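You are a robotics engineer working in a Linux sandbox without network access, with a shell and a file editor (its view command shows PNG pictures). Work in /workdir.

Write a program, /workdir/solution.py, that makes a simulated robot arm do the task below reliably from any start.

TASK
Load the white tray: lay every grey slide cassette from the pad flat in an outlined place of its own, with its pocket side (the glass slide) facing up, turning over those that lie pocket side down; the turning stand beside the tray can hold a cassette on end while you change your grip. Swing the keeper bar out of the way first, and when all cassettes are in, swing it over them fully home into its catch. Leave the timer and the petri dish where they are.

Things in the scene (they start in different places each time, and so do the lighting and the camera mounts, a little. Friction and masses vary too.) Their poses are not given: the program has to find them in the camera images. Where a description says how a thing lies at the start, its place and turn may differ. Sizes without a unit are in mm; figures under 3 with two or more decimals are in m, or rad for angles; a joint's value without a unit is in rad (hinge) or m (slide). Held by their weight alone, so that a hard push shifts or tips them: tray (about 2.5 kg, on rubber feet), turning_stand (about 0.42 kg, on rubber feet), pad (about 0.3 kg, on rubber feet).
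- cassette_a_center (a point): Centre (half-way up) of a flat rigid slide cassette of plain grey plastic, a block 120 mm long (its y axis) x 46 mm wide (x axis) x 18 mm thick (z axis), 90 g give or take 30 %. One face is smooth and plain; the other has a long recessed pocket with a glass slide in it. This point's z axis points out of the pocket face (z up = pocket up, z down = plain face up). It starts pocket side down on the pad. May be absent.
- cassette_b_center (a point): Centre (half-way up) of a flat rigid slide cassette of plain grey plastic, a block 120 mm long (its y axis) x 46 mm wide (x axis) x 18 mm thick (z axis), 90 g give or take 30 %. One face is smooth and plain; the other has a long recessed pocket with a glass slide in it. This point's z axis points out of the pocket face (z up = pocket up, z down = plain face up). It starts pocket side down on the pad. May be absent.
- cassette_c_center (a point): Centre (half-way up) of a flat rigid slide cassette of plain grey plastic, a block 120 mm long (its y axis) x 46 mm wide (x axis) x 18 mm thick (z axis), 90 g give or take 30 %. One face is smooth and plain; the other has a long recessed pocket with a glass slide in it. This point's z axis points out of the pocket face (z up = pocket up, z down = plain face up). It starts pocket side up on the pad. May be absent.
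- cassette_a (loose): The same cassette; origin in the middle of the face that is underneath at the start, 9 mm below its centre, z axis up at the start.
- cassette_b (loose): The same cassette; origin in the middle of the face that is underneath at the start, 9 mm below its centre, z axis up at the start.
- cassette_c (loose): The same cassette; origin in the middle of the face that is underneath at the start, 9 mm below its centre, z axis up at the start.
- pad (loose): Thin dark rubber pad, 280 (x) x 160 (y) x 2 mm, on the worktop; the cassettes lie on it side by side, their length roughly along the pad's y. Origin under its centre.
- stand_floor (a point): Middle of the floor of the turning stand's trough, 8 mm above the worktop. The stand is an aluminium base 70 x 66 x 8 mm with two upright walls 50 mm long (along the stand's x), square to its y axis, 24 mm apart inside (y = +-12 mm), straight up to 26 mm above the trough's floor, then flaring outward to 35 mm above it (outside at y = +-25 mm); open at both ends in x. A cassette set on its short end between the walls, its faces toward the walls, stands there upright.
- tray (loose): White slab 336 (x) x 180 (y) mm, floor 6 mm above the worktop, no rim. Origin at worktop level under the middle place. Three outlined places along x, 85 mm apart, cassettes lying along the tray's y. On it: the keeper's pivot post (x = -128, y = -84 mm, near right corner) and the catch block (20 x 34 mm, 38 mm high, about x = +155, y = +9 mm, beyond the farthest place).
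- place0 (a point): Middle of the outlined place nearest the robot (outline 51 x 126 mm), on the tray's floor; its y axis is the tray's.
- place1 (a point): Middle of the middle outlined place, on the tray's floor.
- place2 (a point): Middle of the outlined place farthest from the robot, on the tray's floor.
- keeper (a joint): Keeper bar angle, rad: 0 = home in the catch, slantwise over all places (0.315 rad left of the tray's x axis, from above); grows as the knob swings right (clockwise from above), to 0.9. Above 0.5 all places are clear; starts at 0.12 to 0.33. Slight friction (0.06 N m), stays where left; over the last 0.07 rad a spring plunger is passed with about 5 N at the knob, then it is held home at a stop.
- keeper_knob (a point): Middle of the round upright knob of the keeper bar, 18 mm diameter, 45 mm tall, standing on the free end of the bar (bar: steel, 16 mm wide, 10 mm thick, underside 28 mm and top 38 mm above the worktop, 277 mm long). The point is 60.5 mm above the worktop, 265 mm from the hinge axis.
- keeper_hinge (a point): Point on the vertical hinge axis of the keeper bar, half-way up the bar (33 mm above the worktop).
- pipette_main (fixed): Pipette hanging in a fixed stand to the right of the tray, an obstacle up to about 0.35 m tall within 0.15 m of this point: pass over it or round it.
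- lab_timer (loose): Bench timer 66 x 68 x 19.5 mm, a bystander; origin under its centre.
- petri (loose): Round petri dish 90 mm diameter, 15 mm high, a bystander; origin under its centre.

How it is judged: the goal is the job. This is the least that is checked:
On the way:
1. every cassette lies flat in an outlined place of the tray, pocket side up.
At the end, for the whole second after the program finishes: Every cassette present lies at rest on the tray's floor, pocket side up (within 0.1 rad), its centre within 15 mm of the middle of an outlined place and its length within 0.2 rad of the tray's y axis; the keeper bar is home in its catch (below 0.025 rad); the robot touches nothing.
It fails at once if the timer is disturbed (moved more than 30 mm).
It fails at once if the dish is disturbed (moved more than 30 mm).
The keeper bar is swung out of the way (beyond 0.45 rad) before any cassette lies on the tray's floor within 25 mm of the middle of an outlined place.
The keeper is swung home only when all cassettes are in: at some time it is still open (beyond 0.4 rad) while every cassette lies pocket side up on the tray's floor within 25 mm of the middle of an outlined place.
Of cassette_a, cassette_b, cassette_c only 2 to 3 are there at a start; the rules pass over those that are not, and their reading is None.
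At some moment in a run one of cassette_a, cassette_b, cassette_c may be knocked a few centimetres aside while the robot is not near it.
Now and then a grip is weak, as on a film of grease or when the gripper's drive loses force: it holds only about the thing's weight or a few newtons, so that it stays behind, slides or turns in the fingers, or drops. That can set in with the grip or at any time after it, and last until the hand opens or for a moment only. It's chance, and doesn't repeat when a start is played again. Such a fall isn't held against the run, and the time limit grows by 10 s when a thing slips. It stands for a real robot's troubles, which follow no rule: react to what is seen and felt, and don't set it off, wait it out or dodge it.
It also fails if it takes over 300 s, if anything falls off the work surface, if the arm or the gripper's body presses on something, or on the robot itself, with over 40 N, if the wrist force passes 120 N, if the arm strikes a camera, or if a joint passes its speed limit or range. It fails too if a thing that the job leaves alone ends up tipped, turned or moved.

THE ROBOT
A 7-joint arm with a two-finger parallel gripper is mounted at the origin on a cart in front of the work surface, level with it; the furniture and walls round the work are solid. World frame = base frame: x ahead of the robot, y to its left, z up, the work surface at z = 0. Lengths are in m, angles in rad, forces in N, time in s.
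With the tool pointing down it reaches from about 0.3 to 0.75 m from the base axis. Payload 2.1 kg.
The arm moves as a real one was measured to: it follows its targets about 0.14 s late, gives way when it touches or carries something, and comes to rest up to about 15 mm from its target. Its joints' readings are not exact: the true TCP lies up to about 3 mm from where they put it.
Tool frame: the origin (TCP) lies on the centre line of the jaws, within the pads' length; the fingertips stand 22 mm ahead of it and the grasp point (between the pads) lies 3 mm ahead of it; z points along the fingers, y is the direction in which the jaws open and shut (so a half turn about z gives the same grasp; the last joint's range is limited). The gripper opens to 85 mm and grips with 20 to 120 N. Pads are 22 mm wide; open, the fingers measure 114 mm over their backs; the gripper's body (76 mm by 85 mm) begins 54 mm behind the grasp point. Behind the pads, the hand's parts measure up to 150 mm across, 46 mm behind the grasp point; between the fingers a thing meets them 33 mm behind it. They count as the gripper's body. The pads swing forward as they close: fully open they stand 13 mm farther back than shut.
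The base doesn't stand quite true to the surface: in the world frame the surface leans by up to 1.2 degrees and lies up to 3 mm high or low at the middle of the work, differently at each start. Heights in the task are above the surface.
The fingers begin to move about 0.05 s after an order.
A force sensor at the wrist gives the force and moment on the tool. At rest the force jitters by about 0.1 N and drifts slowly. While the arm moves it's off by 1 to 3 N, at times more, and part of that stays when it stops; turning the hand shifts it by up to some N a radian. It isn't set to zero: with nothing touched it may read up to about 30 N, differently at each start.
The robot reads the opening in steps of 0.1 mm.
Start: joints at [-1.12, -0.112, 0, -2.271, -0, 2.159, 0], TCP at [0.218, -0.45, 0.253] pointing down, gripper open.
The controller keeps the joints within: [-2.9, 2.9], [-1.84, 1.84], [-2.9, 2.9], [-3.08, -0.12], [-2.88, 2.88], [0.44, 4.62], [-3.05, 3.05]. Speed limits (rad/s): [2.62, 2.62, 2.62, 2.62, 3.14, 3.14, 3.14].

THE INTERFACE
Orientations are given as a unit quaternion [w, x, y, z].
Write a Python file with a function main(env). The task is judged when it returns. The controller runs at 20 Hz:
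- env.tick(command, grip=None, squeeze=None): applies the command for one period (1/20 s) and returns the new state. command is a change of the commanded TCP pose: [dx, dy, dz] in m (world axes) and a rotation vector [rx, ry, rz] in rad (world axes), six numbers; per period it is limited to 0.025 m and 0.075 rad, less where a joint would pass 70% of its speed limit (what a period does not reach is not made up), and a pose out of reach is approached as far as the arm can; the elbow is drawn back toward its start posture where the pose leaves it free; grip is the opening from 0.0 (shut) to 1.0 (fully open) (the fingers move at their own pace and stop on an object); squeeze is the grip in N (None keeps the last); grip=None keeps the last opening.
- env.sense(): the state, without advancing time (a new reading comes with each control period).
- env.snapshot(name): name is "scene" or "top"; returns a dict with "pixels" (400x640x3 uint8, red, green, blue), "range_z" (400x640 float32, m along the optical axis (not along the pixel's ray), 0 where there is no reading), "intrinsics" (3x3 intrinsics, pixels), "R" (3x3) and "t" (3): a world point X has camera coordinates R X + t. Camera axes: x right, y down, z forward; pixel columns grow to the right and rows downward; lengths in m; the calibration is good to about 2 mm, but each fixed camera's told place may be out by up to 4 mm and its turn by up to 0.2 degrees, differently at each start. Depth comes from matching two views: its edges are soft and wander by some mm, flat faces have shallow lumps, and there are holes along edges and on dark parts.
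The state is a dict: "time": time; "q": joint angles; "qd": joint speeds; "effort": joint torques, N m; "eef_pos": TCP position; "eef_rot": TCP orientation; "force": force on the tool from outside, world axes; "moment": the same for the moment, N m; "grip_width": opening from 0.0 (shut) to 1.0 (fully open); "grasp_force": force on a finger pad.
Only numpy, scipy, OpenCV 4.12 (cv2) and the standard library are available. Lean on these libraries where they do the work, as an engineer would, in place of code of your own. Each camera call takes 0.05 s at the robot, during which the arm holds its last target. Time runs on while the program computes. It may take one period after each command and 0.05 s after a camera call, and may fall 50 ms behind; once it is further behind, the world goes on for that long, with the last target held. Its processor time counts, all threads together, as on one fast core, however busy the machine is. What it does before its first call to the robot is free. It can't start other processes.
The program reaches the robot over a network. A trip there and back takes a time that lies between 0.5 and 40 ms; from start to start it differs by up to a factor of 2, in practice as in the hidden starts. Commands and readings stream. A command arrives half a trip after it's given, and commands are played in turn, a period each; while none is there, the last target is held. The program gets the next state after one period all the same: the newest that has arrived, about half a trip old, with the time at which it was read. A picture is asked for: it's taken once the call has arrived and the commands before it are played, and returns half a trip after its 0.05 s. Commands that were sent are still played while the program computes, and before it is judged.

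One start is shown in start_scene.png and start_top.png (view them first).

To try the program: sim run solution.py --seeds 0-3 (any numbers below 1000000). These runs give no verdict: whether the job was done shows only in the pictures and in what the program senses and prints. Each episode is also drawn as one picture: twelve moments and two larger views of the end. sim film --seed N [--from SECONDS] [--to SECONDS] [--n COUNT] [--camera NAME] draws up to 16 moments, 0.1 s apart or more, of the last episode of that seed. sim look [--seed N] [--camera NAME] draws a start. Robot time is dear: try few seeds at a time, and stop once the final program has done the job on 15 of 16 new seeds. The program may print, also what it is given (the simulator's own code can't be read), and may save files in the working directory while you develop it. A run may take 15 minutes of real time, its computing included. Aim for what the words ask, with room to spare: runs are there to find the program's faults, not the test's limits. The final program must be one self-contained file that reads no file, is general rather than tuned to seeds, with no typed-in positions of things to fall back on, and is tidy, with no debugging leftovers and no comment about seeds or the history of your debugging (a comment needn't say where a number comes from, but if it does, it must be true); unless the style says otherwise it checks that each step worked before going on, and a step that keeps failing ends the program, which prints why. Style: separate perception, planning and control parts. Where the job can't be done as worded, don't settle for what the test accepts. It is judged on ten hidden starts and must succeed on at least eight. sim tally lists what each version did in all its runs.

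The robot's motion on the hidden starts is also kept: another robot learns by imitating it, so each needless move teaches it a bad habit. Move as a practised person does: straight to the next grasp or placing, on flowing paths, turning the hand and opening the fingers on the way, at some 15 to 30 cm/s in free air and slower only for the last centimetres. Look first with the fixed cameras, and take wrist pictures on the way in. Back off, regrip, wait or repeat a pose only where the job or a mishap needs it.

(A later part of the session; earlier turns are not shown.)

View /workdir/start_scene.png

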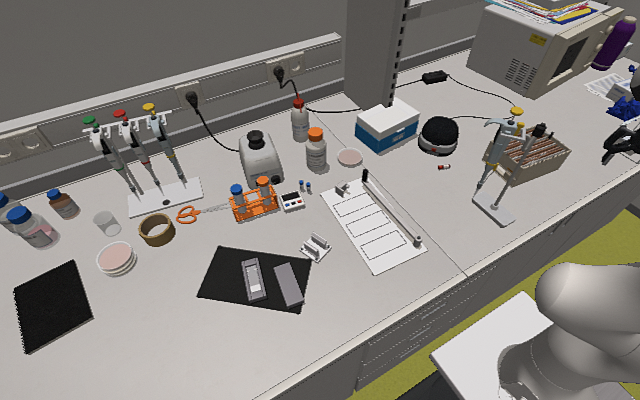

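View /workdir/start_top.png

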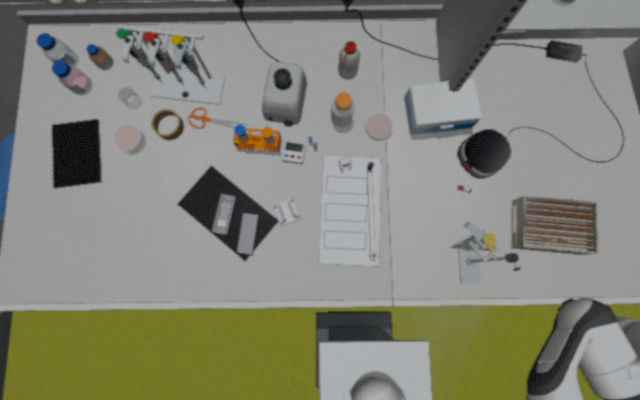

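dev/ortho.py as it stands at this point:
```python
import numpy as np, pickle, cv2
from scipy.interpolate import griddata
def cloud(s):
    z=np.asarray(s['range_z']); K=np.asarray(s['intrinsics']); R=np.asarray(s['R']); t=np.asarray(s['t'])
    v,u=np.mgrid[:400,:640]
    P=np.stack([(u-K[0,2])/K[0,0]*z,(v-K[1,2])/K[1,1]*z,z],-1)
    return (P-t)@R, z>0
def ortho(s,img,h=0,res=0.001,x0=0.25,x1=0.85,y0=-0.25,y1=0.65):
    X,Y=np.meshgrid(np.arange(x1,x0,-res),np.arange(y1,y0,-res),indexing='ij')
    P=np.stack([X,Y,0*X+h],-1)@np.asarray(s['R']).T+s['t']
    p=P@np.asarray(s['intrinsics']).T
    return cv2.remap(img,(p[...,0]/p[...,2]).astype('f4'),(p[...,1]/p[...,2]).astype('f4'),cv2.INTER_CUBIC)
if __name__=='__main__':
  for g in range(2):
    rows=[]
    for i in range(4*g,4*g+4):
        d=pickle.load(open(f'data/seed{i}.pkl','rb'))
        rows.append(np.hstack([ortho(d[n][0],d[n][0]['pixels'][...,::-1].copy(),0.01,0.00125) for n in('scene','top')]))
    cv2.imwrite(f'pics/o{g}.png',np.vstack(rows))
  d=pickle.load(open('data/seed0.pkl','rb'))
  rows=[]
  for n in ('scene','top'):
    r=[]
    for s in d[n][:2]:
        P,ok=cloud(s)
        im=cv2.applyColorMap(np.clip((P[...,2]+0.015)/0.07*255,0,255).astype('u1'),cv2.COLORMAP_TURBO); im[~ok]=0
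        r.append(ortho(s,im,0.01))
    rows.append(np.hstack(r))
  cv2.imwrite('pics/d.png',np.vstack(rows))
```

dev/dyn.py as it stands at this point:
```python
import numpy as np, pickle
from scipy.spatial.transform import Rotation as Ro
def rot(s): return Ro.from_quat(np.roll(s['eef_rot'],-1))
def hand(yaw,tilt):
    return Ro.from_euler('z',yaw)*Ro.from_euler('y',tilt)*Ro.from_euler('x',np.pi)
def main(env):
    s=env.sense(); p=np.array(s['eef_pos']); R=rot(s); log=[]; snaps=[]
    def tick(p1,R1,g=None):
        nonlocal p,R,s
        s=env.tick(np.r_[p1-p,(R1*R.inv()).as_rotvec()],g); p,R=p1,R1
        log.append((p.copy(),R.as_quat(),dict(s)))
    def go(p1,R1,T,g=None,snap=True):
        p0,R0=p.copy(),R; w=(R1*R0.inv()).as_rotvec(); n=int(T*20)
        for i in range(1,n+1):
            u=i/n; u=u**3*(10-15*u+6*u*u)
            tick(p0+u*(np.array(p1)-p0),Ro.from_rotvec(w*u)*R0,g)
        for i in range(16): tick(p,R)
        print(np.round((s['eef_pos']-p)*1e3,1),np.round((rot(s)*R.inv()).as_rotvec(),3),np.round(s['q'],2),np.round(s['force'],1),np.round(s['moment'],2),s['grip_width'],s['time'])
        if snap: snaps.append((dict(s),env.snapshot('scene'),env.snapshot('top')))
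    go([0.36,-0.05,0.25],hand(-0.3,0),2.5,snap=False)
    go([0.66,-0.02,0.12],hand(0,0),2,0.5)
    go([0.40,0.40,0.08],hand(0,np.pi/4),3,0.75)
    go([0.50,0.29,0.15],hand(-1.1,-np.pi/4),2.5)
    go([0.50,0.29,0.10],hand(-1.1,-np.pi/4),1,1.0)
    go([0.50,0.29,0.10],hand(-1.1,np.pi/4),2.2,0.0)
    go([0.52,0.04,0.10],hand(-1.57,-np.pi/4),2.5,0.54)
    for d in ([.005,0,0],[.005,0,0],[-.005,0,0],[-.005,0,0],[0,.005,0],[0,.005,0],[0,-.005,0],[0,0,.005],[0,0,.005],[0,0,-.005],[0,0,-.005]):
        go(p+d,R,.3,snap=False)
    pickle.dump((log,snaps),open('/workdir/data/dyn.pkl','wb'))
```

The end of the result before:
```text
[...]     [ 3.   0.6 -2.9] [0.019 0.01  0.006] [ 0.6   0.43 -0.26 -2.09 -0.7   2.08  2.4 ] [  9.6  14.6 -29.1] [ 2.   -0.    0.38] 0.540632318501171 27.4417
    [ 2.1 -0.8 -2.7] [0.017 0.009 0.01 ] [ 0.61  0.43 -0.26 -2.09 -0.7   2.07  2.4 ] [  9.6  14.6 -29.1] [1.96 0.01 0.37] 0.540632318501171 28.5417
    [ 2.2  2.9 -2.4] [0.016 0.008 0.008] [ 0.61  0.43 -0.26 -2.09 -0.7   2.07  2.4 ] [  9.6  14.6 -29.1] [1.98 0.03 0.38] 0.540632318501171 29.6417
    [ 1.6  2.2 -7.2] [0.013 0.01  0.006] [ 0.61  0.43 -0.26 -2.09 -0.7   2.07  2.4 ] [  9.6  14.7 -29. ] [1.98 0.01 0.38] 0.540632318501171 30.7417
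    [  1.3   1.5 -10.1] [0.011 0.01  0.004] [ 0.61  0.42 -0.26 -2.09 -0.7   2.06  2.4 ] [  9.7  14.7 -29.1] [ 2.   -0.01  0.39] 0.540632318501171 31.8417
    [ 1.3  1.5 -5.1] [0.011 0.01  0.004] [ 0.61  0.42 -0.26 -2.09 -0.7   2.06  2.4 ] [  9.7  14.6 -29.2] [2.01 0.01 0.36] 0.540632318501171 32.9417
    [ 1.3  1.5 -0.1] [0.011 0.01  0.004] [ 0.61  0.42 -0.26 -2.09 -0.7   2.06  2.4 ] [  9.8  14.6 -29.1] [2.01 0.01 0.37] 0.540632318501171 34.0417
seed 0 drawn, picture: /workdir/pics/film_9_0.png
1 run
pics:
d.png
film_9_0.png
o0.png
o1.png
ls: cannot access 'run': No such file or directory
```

```bash
cd /workdir; cat > dev/dyn_an.py <<'E'
import numpy as np,pickle,cv2
from scipy.spatial.transform import Rotation as Ro
log,snaps=pickle.load(open('data/dyn.pkl','rb'))
cv2.imwrite('pics/a.png',np.vstack([np.hstack([a['pixels'],b['pixels']]) for s,a,b in snaps])[...,::-1])
A=[0,0,0,.0825,-.0825,0,.088];D=[.333,0,.316,0,.384,0,0];AL=np.array([0,-1,1,1,-1,1,1])*np.pi/2
def fk(q):
    T=np.eye(4)
    for a,d,al,t in zip(A,D,AL,q):
        c,s,ca,sa=np.cos(t),np.sin(t),np.cos(al),np.sin(al)
        T=T@np.array([[c,-s,0,a],[s*ca,c*ca,-sa,-sa*d],[s*sa,c*sa,ca,ca*d],[0,0,0,1]])
    return T
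for s,_,_ in snaps:
    T=fk(s['q']); print(T[:3,:3].T@(s['eef_pos']-T[:3,3]),Ro.from_matrix(T[:3,:3].T@Ro.from_quat(np.roll(s['eef_rot'],-1)).as_matrix()).as_rotvec())
try:
  import matplotlib; matplotlib.use('Agg'); import matplotlib.pyplot as plt
  t=np.array([l[2]['time'] for l in log]); c=np.array([l[0] for l in log]); p=np.array([l[2]['eef_pos'] for l in log])
  f,ax=plt.subplots(5,1,figsize=(18,14))
  for k in (2,3,4):
    print(k,np.abs(p[k:]-c[:-k]).mean())
  ax[0].plot(t[3:],(p[3:]-c[:-3])*1e3); ax[1].plot(t,[l[2]['force']-log[0][2]['force'] for l in log]); ax[2].plot(t,[l[2]['moment'] for l in log]); ax[3].plot(t,[l[2]['grip_width'] for l in log],'.-');ax[4].plot(t,[l[2]['grasp_force'] for l in log])
  plt.savefig('pics/b.png')
except ImportError as e: print(e)
E
python3 dev/dyn_an.py
```

View /workdir/pics/a.png

View /workdir/pics/film_9_0.png

```text
[ 6.15771336e-17 -3.84648963e-16  2.58400000e-01] [1.64772126e-15 1.41959646e-16 6.21625263e-16]
[-2.11166708e-16 -1.90571319e-16  2.58400000e-01] [ 1.42856864e-15 -8.92071469e-16  2.84717115e-16]
[-4.43617410e-16  7.23347669e-17  2.58400000e-01] [-4.49041581e-16 -1.80669731e-15  3.38528738e-16]
[-5.00834906e-16  2.47835599e-16  2.58400000e-01] [-6.55671291e-16 -1.55118837e-15  3.46457237e-16]
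[-5.66537784e-16 -1.54731974e-16  2.58400000e-01] [ 4.63944419e-16 -1.92358759e-15  3.54702743e-16]
[-6.90720100e-16  2.67334751e-16  2.58400000e-01] [-7.62830097e-16 -2.01913374e-15  3.51999814e-16]
No module named 'matplotlib'
```

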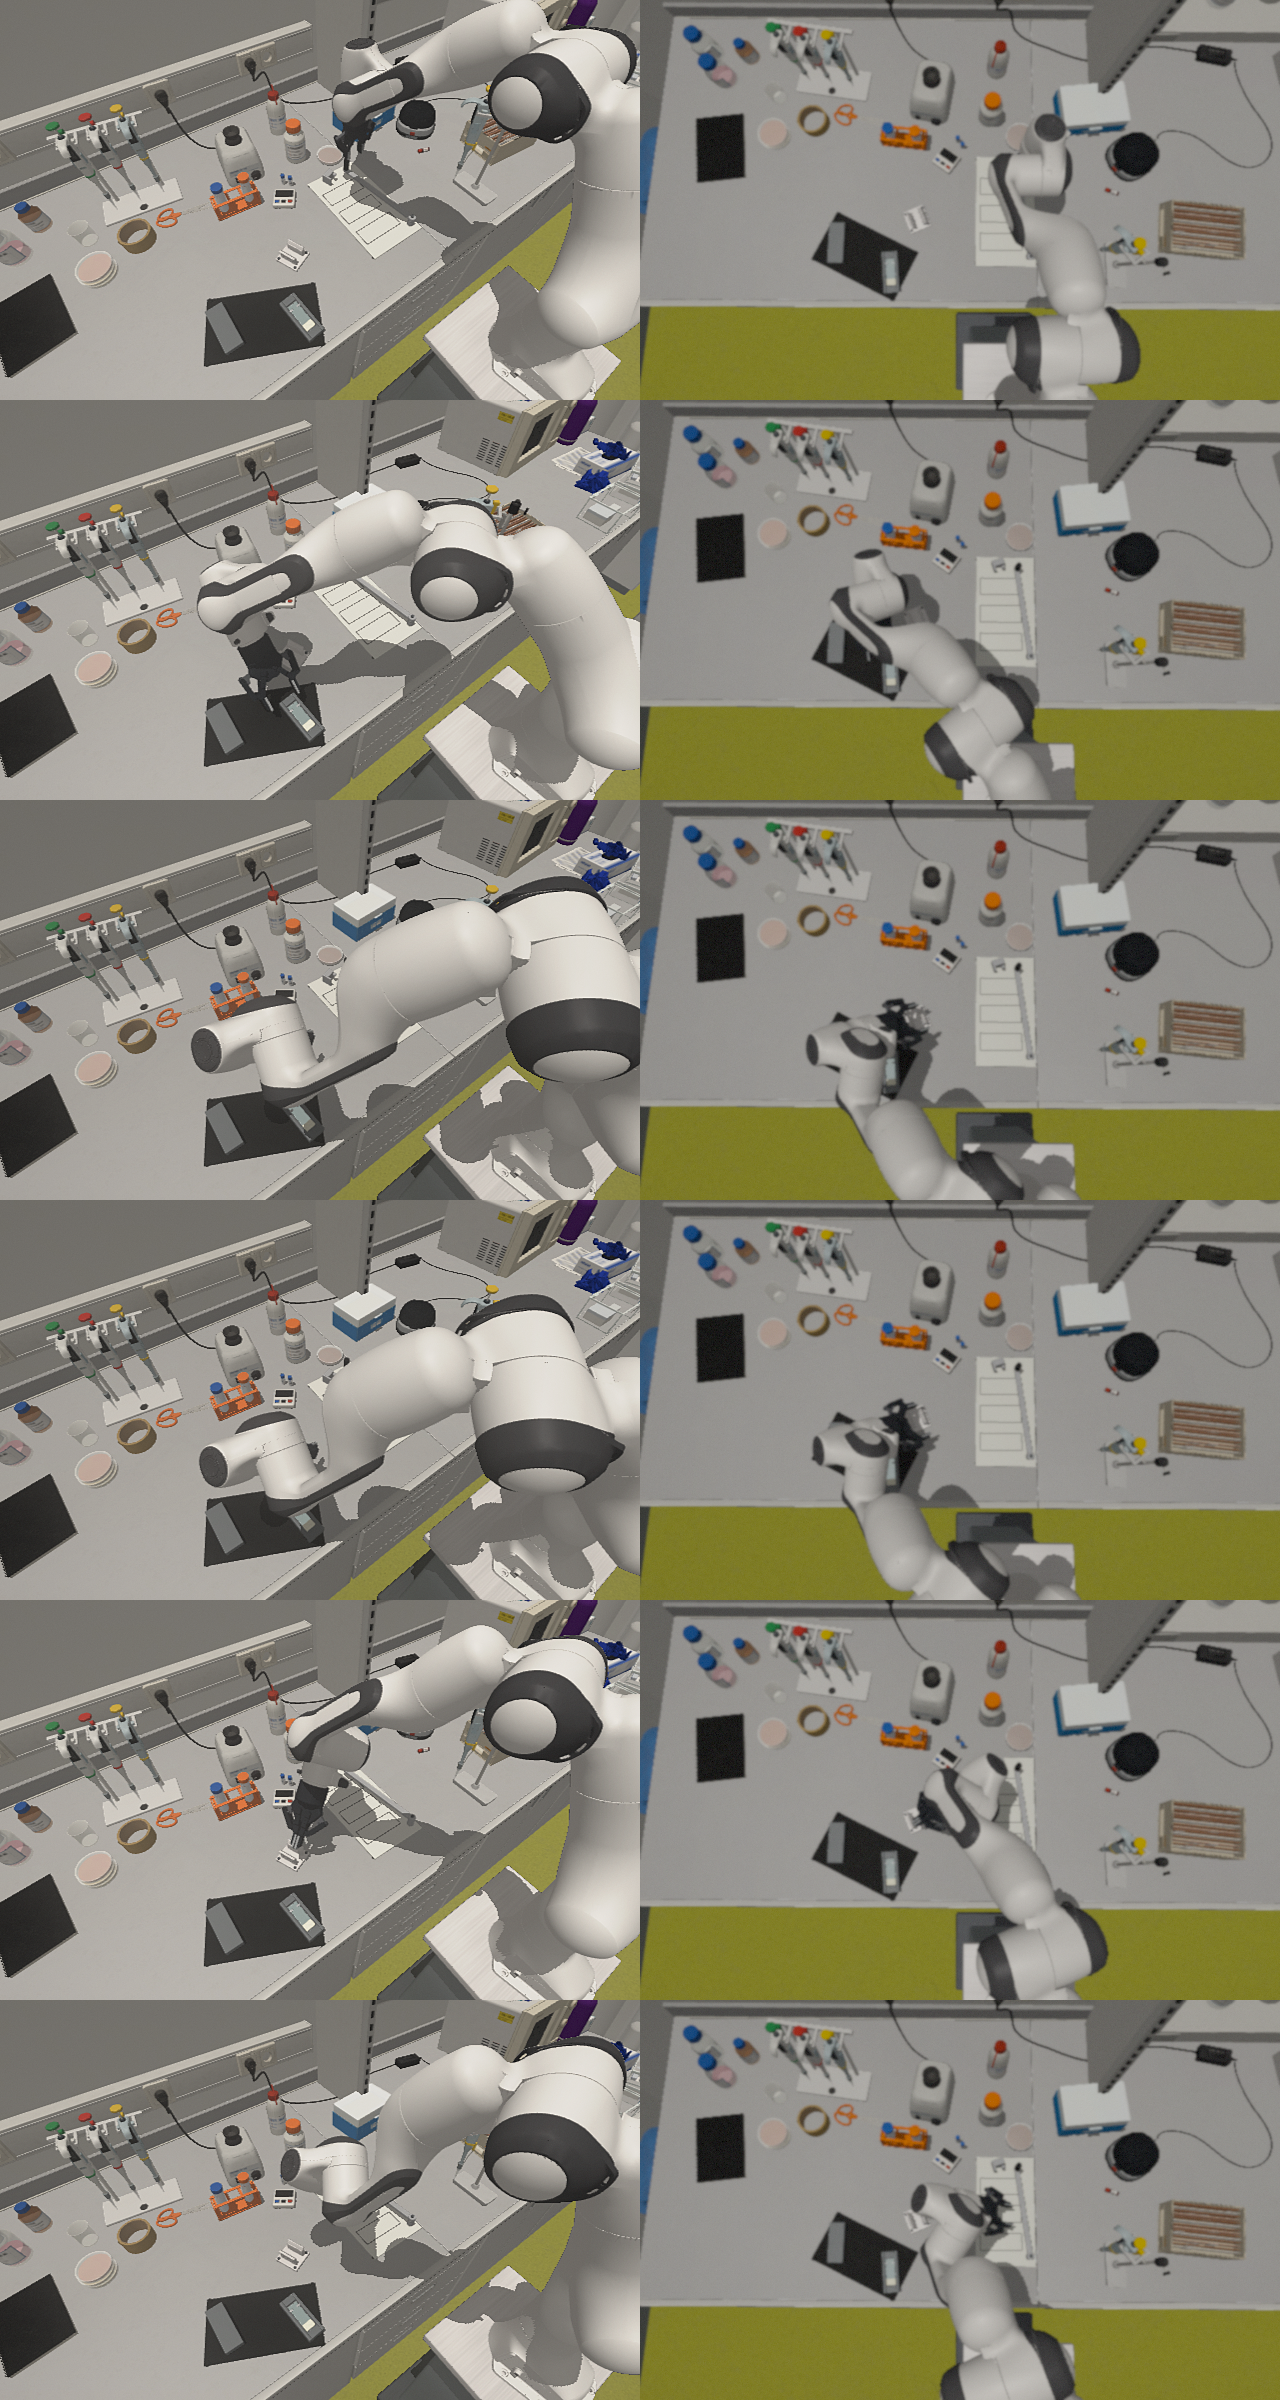

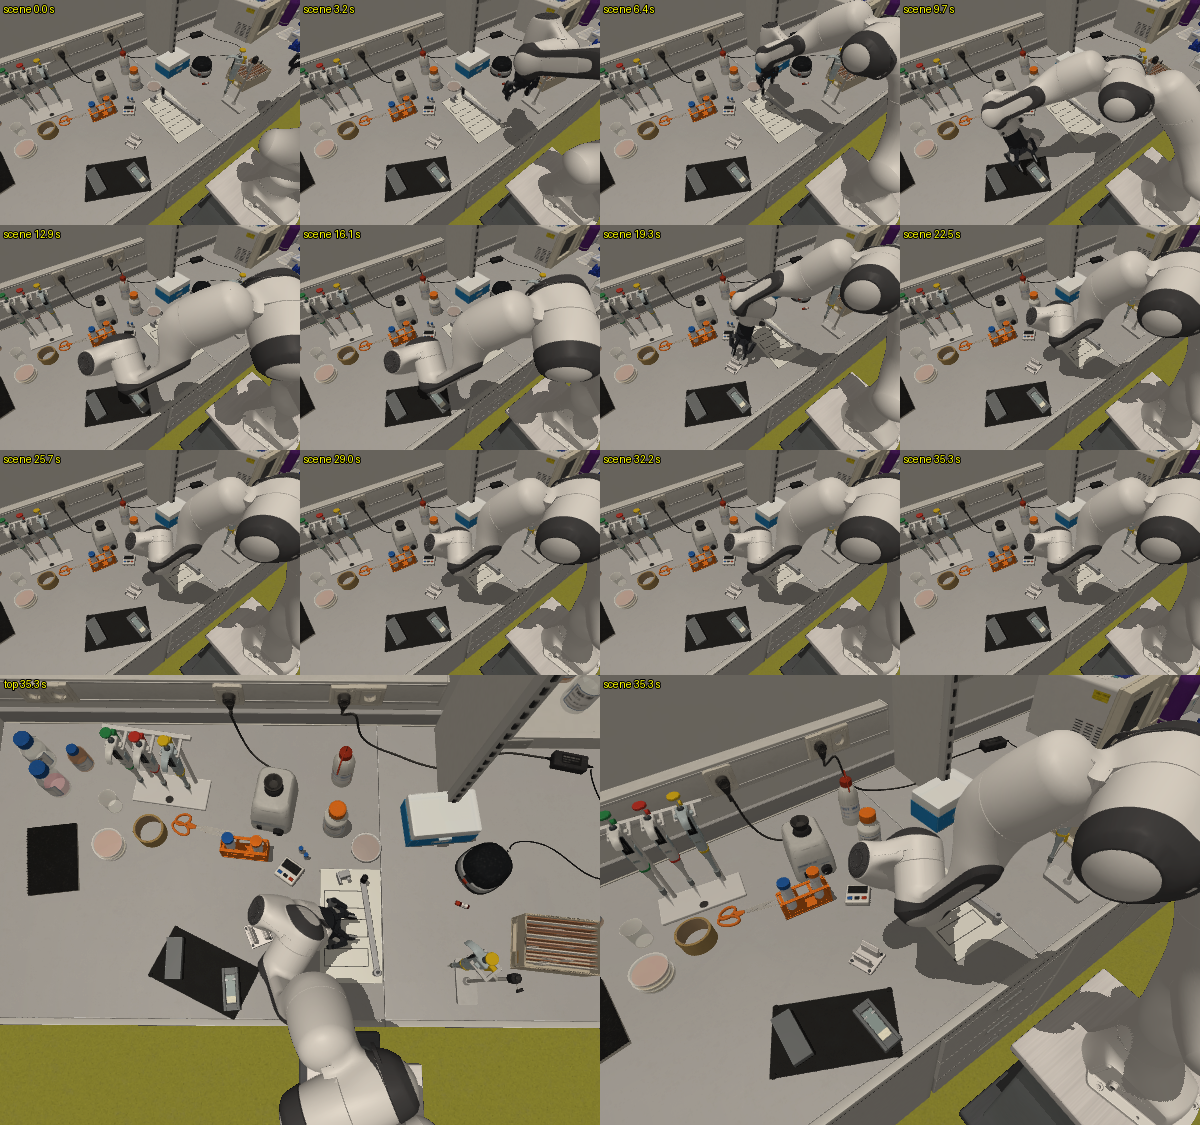

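```bash
cd /workdir; cat > dev/plot.py <<'E'
import numpy as np,cv2
COL=[(0,0,220),(0,160,0),(220,0,0),(0,160,200),(180,0,180),(160,160,0),(0,0,0)]
def plot(path,t,panels,W=1700,H=230):
    out=[]
    t=np.asarray(t)
    for name,Y in panels:
        Y=np.asarray(Y,float).reshape(len(t),-1); im=np.full((H,W,3),255,'u1')
        lo,hi=np.nanmin(Y),np.nanmax(Y)+1e-9
        X=(60+(t-t[0])/(t[-1]-t[0])*(W-70)); f=lambda y:H-15-(y-lo)/(hi-lo)*(H-30)
        for v in np.linspace(lo,hi,5):
            cv2.line(im,(60,int(f(v))),(W,int(f(v))),(225,)*3); cv2.putText(im,'%.3g'%v,(0,int(f(v))+4),0,.4,(0,0,0))
        if lo<0<hi: cv2.line(im,(60,int(f(0))),(W,int(f(0))),(120,)*3)
        for s in range(int(t[0])+1,int(t[-1])+1):
            x=int(np.interp(s,t,X)); cv2.line(im,(x,0),(x,H),(225,)*3); cv2.putText(im,str(s),(x,H-2),0,.35,(0,0,0))
        for k in range(Y.shape[1]): cv2.polylines(im,[np.c_[X,f(Y[:,k])].astype('i4')],False,COL[k%7],1,cv2.LINE_AA)
        cv2.putText(im,name,(70,14),0,.5,(0,0,0)); out.append(im)
    cv2.imwrite(path,np.vstack(out))
E
cat >> dev/dyn_an.py <<'E'
from plot import plot
t=np.array([l[2]['time'] for l in log]); c=np.array([l[0] for l in log]); p=np.array([l[2]['eef_pos'] for l in log])
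for k in (1,2,3,4): print(k,np.abs(p[k:]-c[:-k]).mean())
S=lambda k:np.array([l[2][k] for l in log])
Rm=Ro.from_quat(np.roll(S('eef_rot'),-1,1)); Rc=Ro.from_quat([l[1] for l in log])
plot('pics/b.png',t[3:],[('err',(p[3:]-c[:-3])*1e3),('rot',(Rm[3:]*Rc[:-3].inv()).as_rotvec()),('v',np.diff(c,axis=0)[2:]*20),('F',(S('force')-S('force')[0])[3:]),('M',S('moment')[3:]),('w',S('grip_width')[3:]),('gf',S('grasp_force')[3:])])
print(np.round(S('grip_width')[255:350]*85,1))
# force offset model
F=S('force');M=S('moment');R=Rm.as_matrix()
for nm,Y in (('F',F),('M',M)):
  Aa=np.concatenate([np.tile(np.eye(3),(len(F),1,1)),R],2).reshape(-1,6)
  x,res,_,_=np.linalg.lstsq(Aa,Y.ravel(),rcond=None); print(nm,x,np.sqrt(res/len(Aa)))
E
python3 dev/dyn_an.py
```

View /workdir/pics/b.png

```text
[ 6.15771336e-17 -3.84648963e-16  2.58400000e-01] [1.64772126e-15 1.41959646e-16 6.21625263e-16]
[-2.11166708e-16 -1.90571319e-16  2.58400000e-01] [ 1.42856864e-15 -8.92071469e-16  2.84717115e-16]
[-4.43617410e-16  7.23347669e-17  2.58400000e-01] [-4.49041581e-16 -1.80669731e-15  3.38528738e-16]
[-5.00834906e-16  2.47835599e-16  2.58400000e-01] [-6.55671291e-16 -1.55118837e-15  3.46457237e-16]
[-5.66537784e-16 -1.54731974e-16  2.58400000e-01] [ 4.63944419e-16 -1.92358759e-15  3.54702743e-16]
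[-6.90720100e-16  2.67334751e-16  2.58400000e-01] [-7.62830097e-16 -2.01913374e-15  3.51999814e-16]
No module named 'matplotlib'
1 0.004919804147238821
2 0.0040332787668073715
3 0.0034177167938640443
4 0.003791560805604692
[63.8 63.8 63.8 63.8 63.8 63.8 63.8 63.8 63.8 63.8 69.6 76.2 82.7 84.9
 85.  85.  85.  85.  85.  85.  85.  85.  85.  85.  85.  85.  85.  85.
 85.  85.  85.  85.  85.  85.  85.  85.  85.  85.  85.  85.  85.  85.
 85.  85.  85.  85.  79.4 72.8 65.9 58.8 51.4 43.8 36.  28.1 20.1 12.3
  4.7  0.2  0.   0.   0.   0.   0.   0.   0.   0.   0.   0.   0.   0.
  0.   0.   0.   0.   0.   0.   0.   0.   0.   0.   0.   0.   0.   0.
  0.   0.   0.   0.   0.   0.   0.   0.   0.   0.   0. ]
F [  7.60012403  12.86790378 -26.89379566  -2.75343801  -1.95973048
   0.37114533] [0.56029428]
M [ 0.86711873 -0.60331009  0.09737399 -0.35798014 -0.50331059 -0.21336298] [0.6077357]
```

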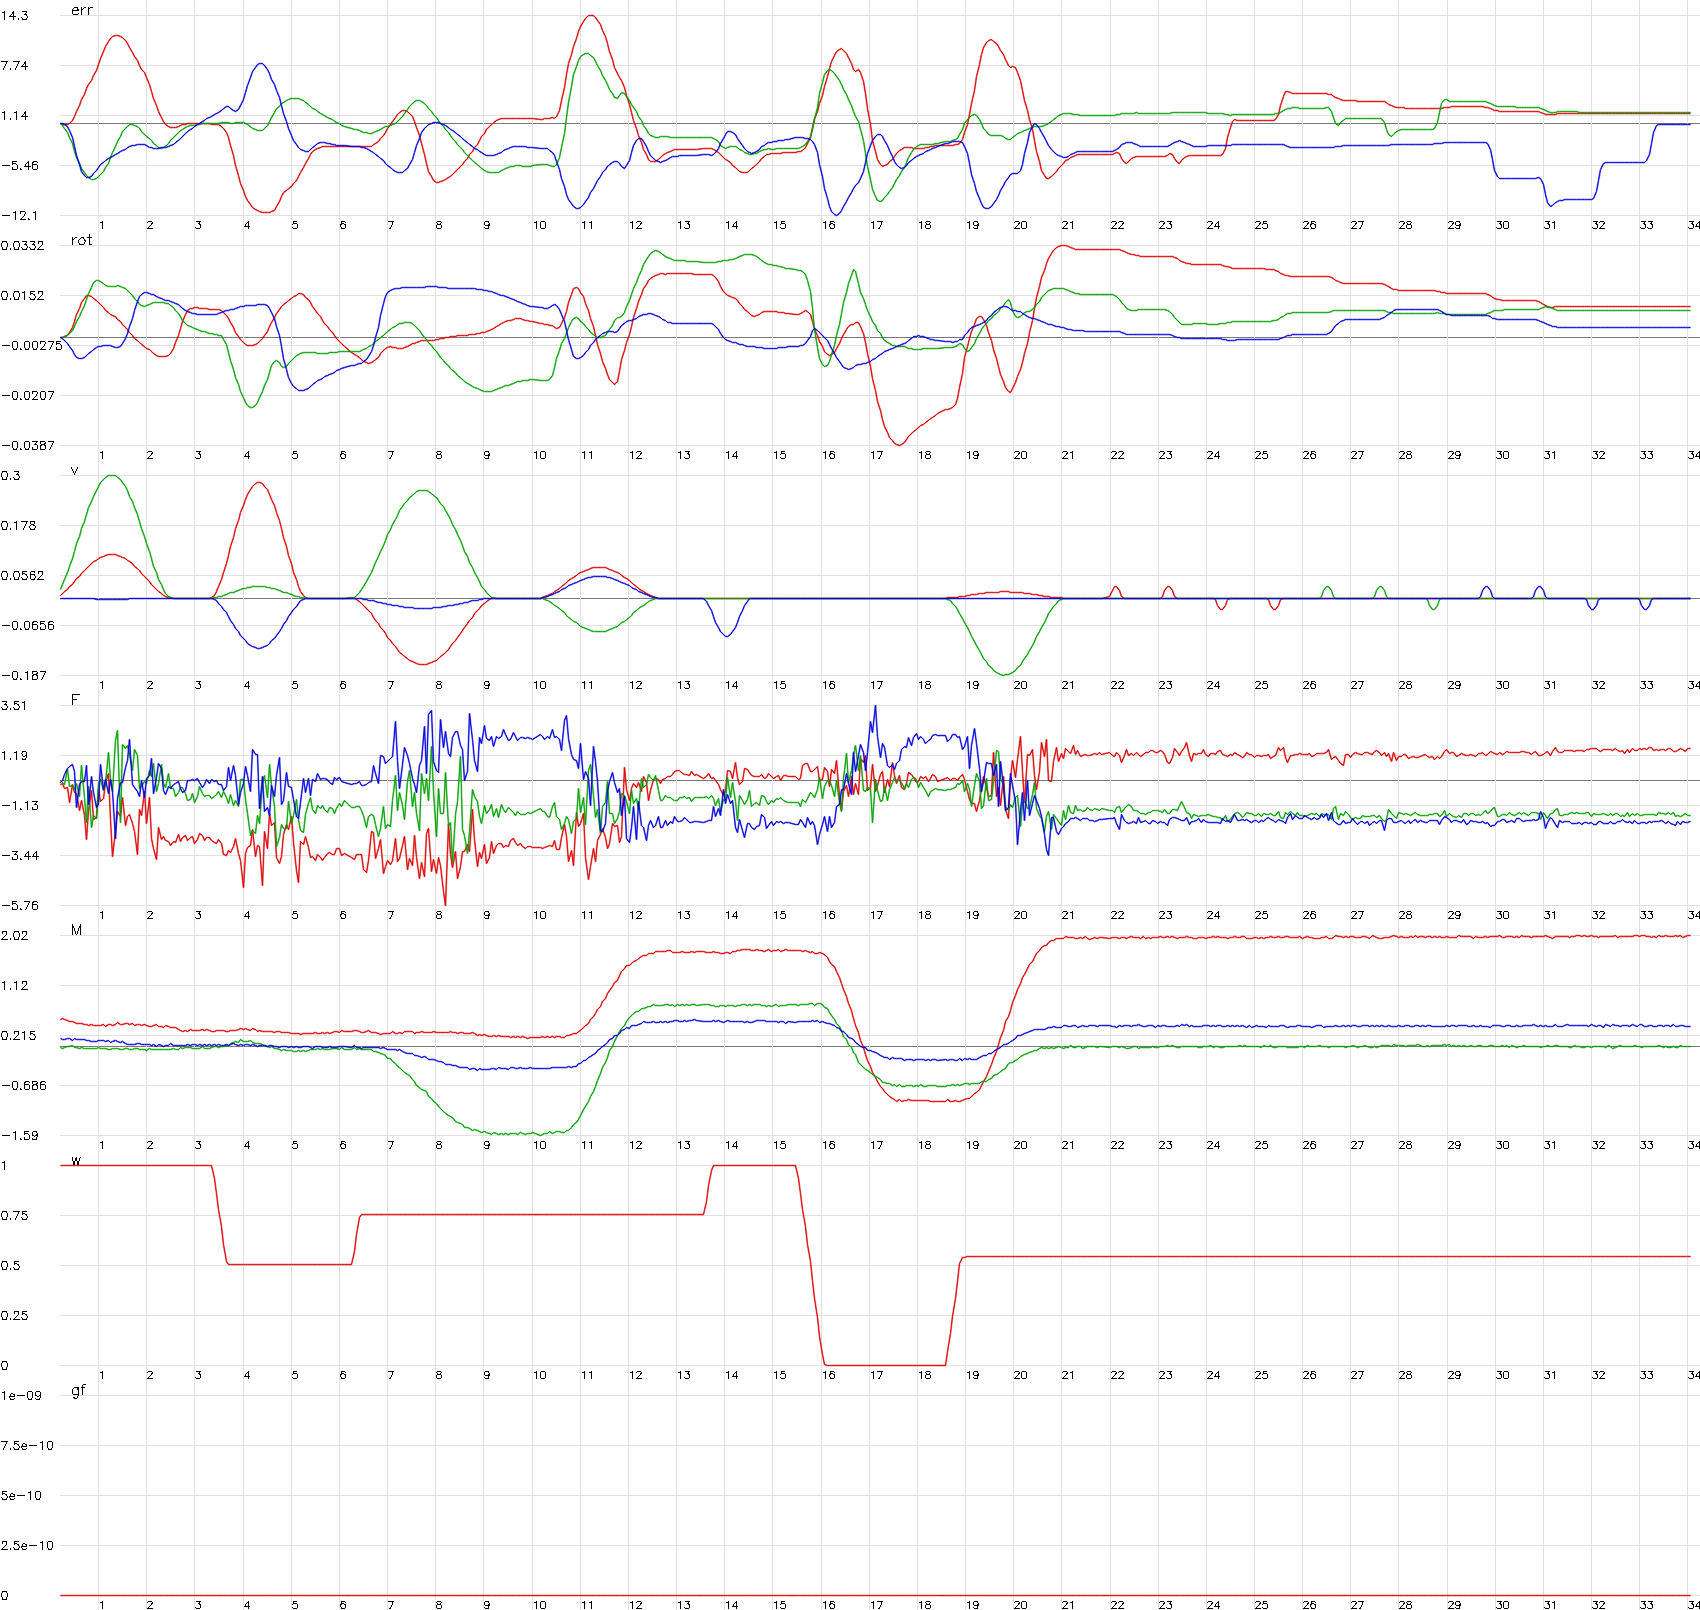

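```bash
cd /workdir; cat > dev/pl.py <<'E'
import numpy as np,pickle,cv2
from ortho import *
rows=[];crops=[]
for i in range(8):
    d=pickle.load(open(f'data/seed{i}.pkl','rb')); r=[];o=[]
    for n in('scene','top'):
        s=dict(d[n][0]); zs=np.array([x['range_z'] for x in d[n]]); s['range_z']=zs.sum(0)/np.maximum((zs>0).sum(0),1)
        P,ok=cloud(s); m=ok&(P[...,0]>.28)&(P[...,0]<.8)&(P[...,1]>-.3)&(P[...,1]<.65)&(abs(P[...,2])<.03)
        Q=P[m]; A=np.c_[Q[:,0]-.5,Q[:,1]-.2,np.ones(len(Q))]; w=np.ones(len(Q),bool)
        for th in(.01,.006,.004,.003,.002,.002,.002):
            c=np.linalg.lstsq(A[w],Q[w,2],rcond=None)[0]; w=abs(A@c-Q[:,2])<th
        o.append(np.round(c*1e3,1))
        h=P[...,2]-c[0]*(P[...,0]-.5)-c[1]*(P[...,1]-.2)-c[2]
        im=cv2.applyColorMap(np.clip((h+.006)/.016*255,0,255).astype('u1'),cv2.COLORMAP_TURBO); r.append(ortho(s,im,0,0.002,.2,.9,-.4,.7))
    print(i,*o,o[0]-o[1])
    if i<4: rows.append(np.hstack(r))
cv2.imwrite('pics/a.png',np.vstack(rows))
log,snaps=pickle.load(open('data/dyn.pkl','rb'))
out=[]
for k,ci in((0,1),(1,1),(4,1),(3,2),(5,2)):
    st=snaps[k][0]; s=snaps[k][ci]; p=s['intrinsics']@(s['R']@st['eef_pos']+s['t']); u,v=(p[:2]/p[2]).astype(int)
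    P,ok=cloud(s); im=cv2.applyColorMap(np.clip((P[...,2])/.3*255,0,255).astype('u1'),cv2.COLORMAP_TURBO); im[~ok]=0
    out.append(cv2.resize(np.vstack([s['pixels'][v-70:v+40,u-45:u+45,::-1],im[v-70:v+40,u-45:u+45]]),None,fx=4,fy=4,interpolation=0))
cv2.imwrite('pics/b.png',np.hstack(out))
E
python3 dev/pl.py
```

View /workdir/pics/a.png

View /workdir/pics/b.png

```text
0 [-4.5 15.2  1. ] [-2.1 11.3  3.6] [-2.4  3.9 -2.6]
1 [-15.6   1.5  -0.7] [-17.8   1.   -3.8] [2.2 0.5 3.1]
2 [ 4.9 17.4 -2.4] [ 4.5 15.   0.9] [ 0.4  2.4 -3.3]
3 [21.   3.5  0.3] [18.6  3.1 -1.2] [2.4 0.4 1.5]
4 [-13.8  -3.7   2.5] [-14.7  -3.5  -2.6] [ 0.9 -0.2  5.1]
5 [-0.3 16.3  2.4] [-1.  16.8 -7.5] [ 0.7 -0.5  9.9]
6 [-13.2   3.2   2.7] [-12.    2.4   1.9] [-1.2  0.8  0.8]
7 [ 7.2 17.5 -0.5] [12.7 17.4  7.4] [-5.5  0.1 -7.9]
```

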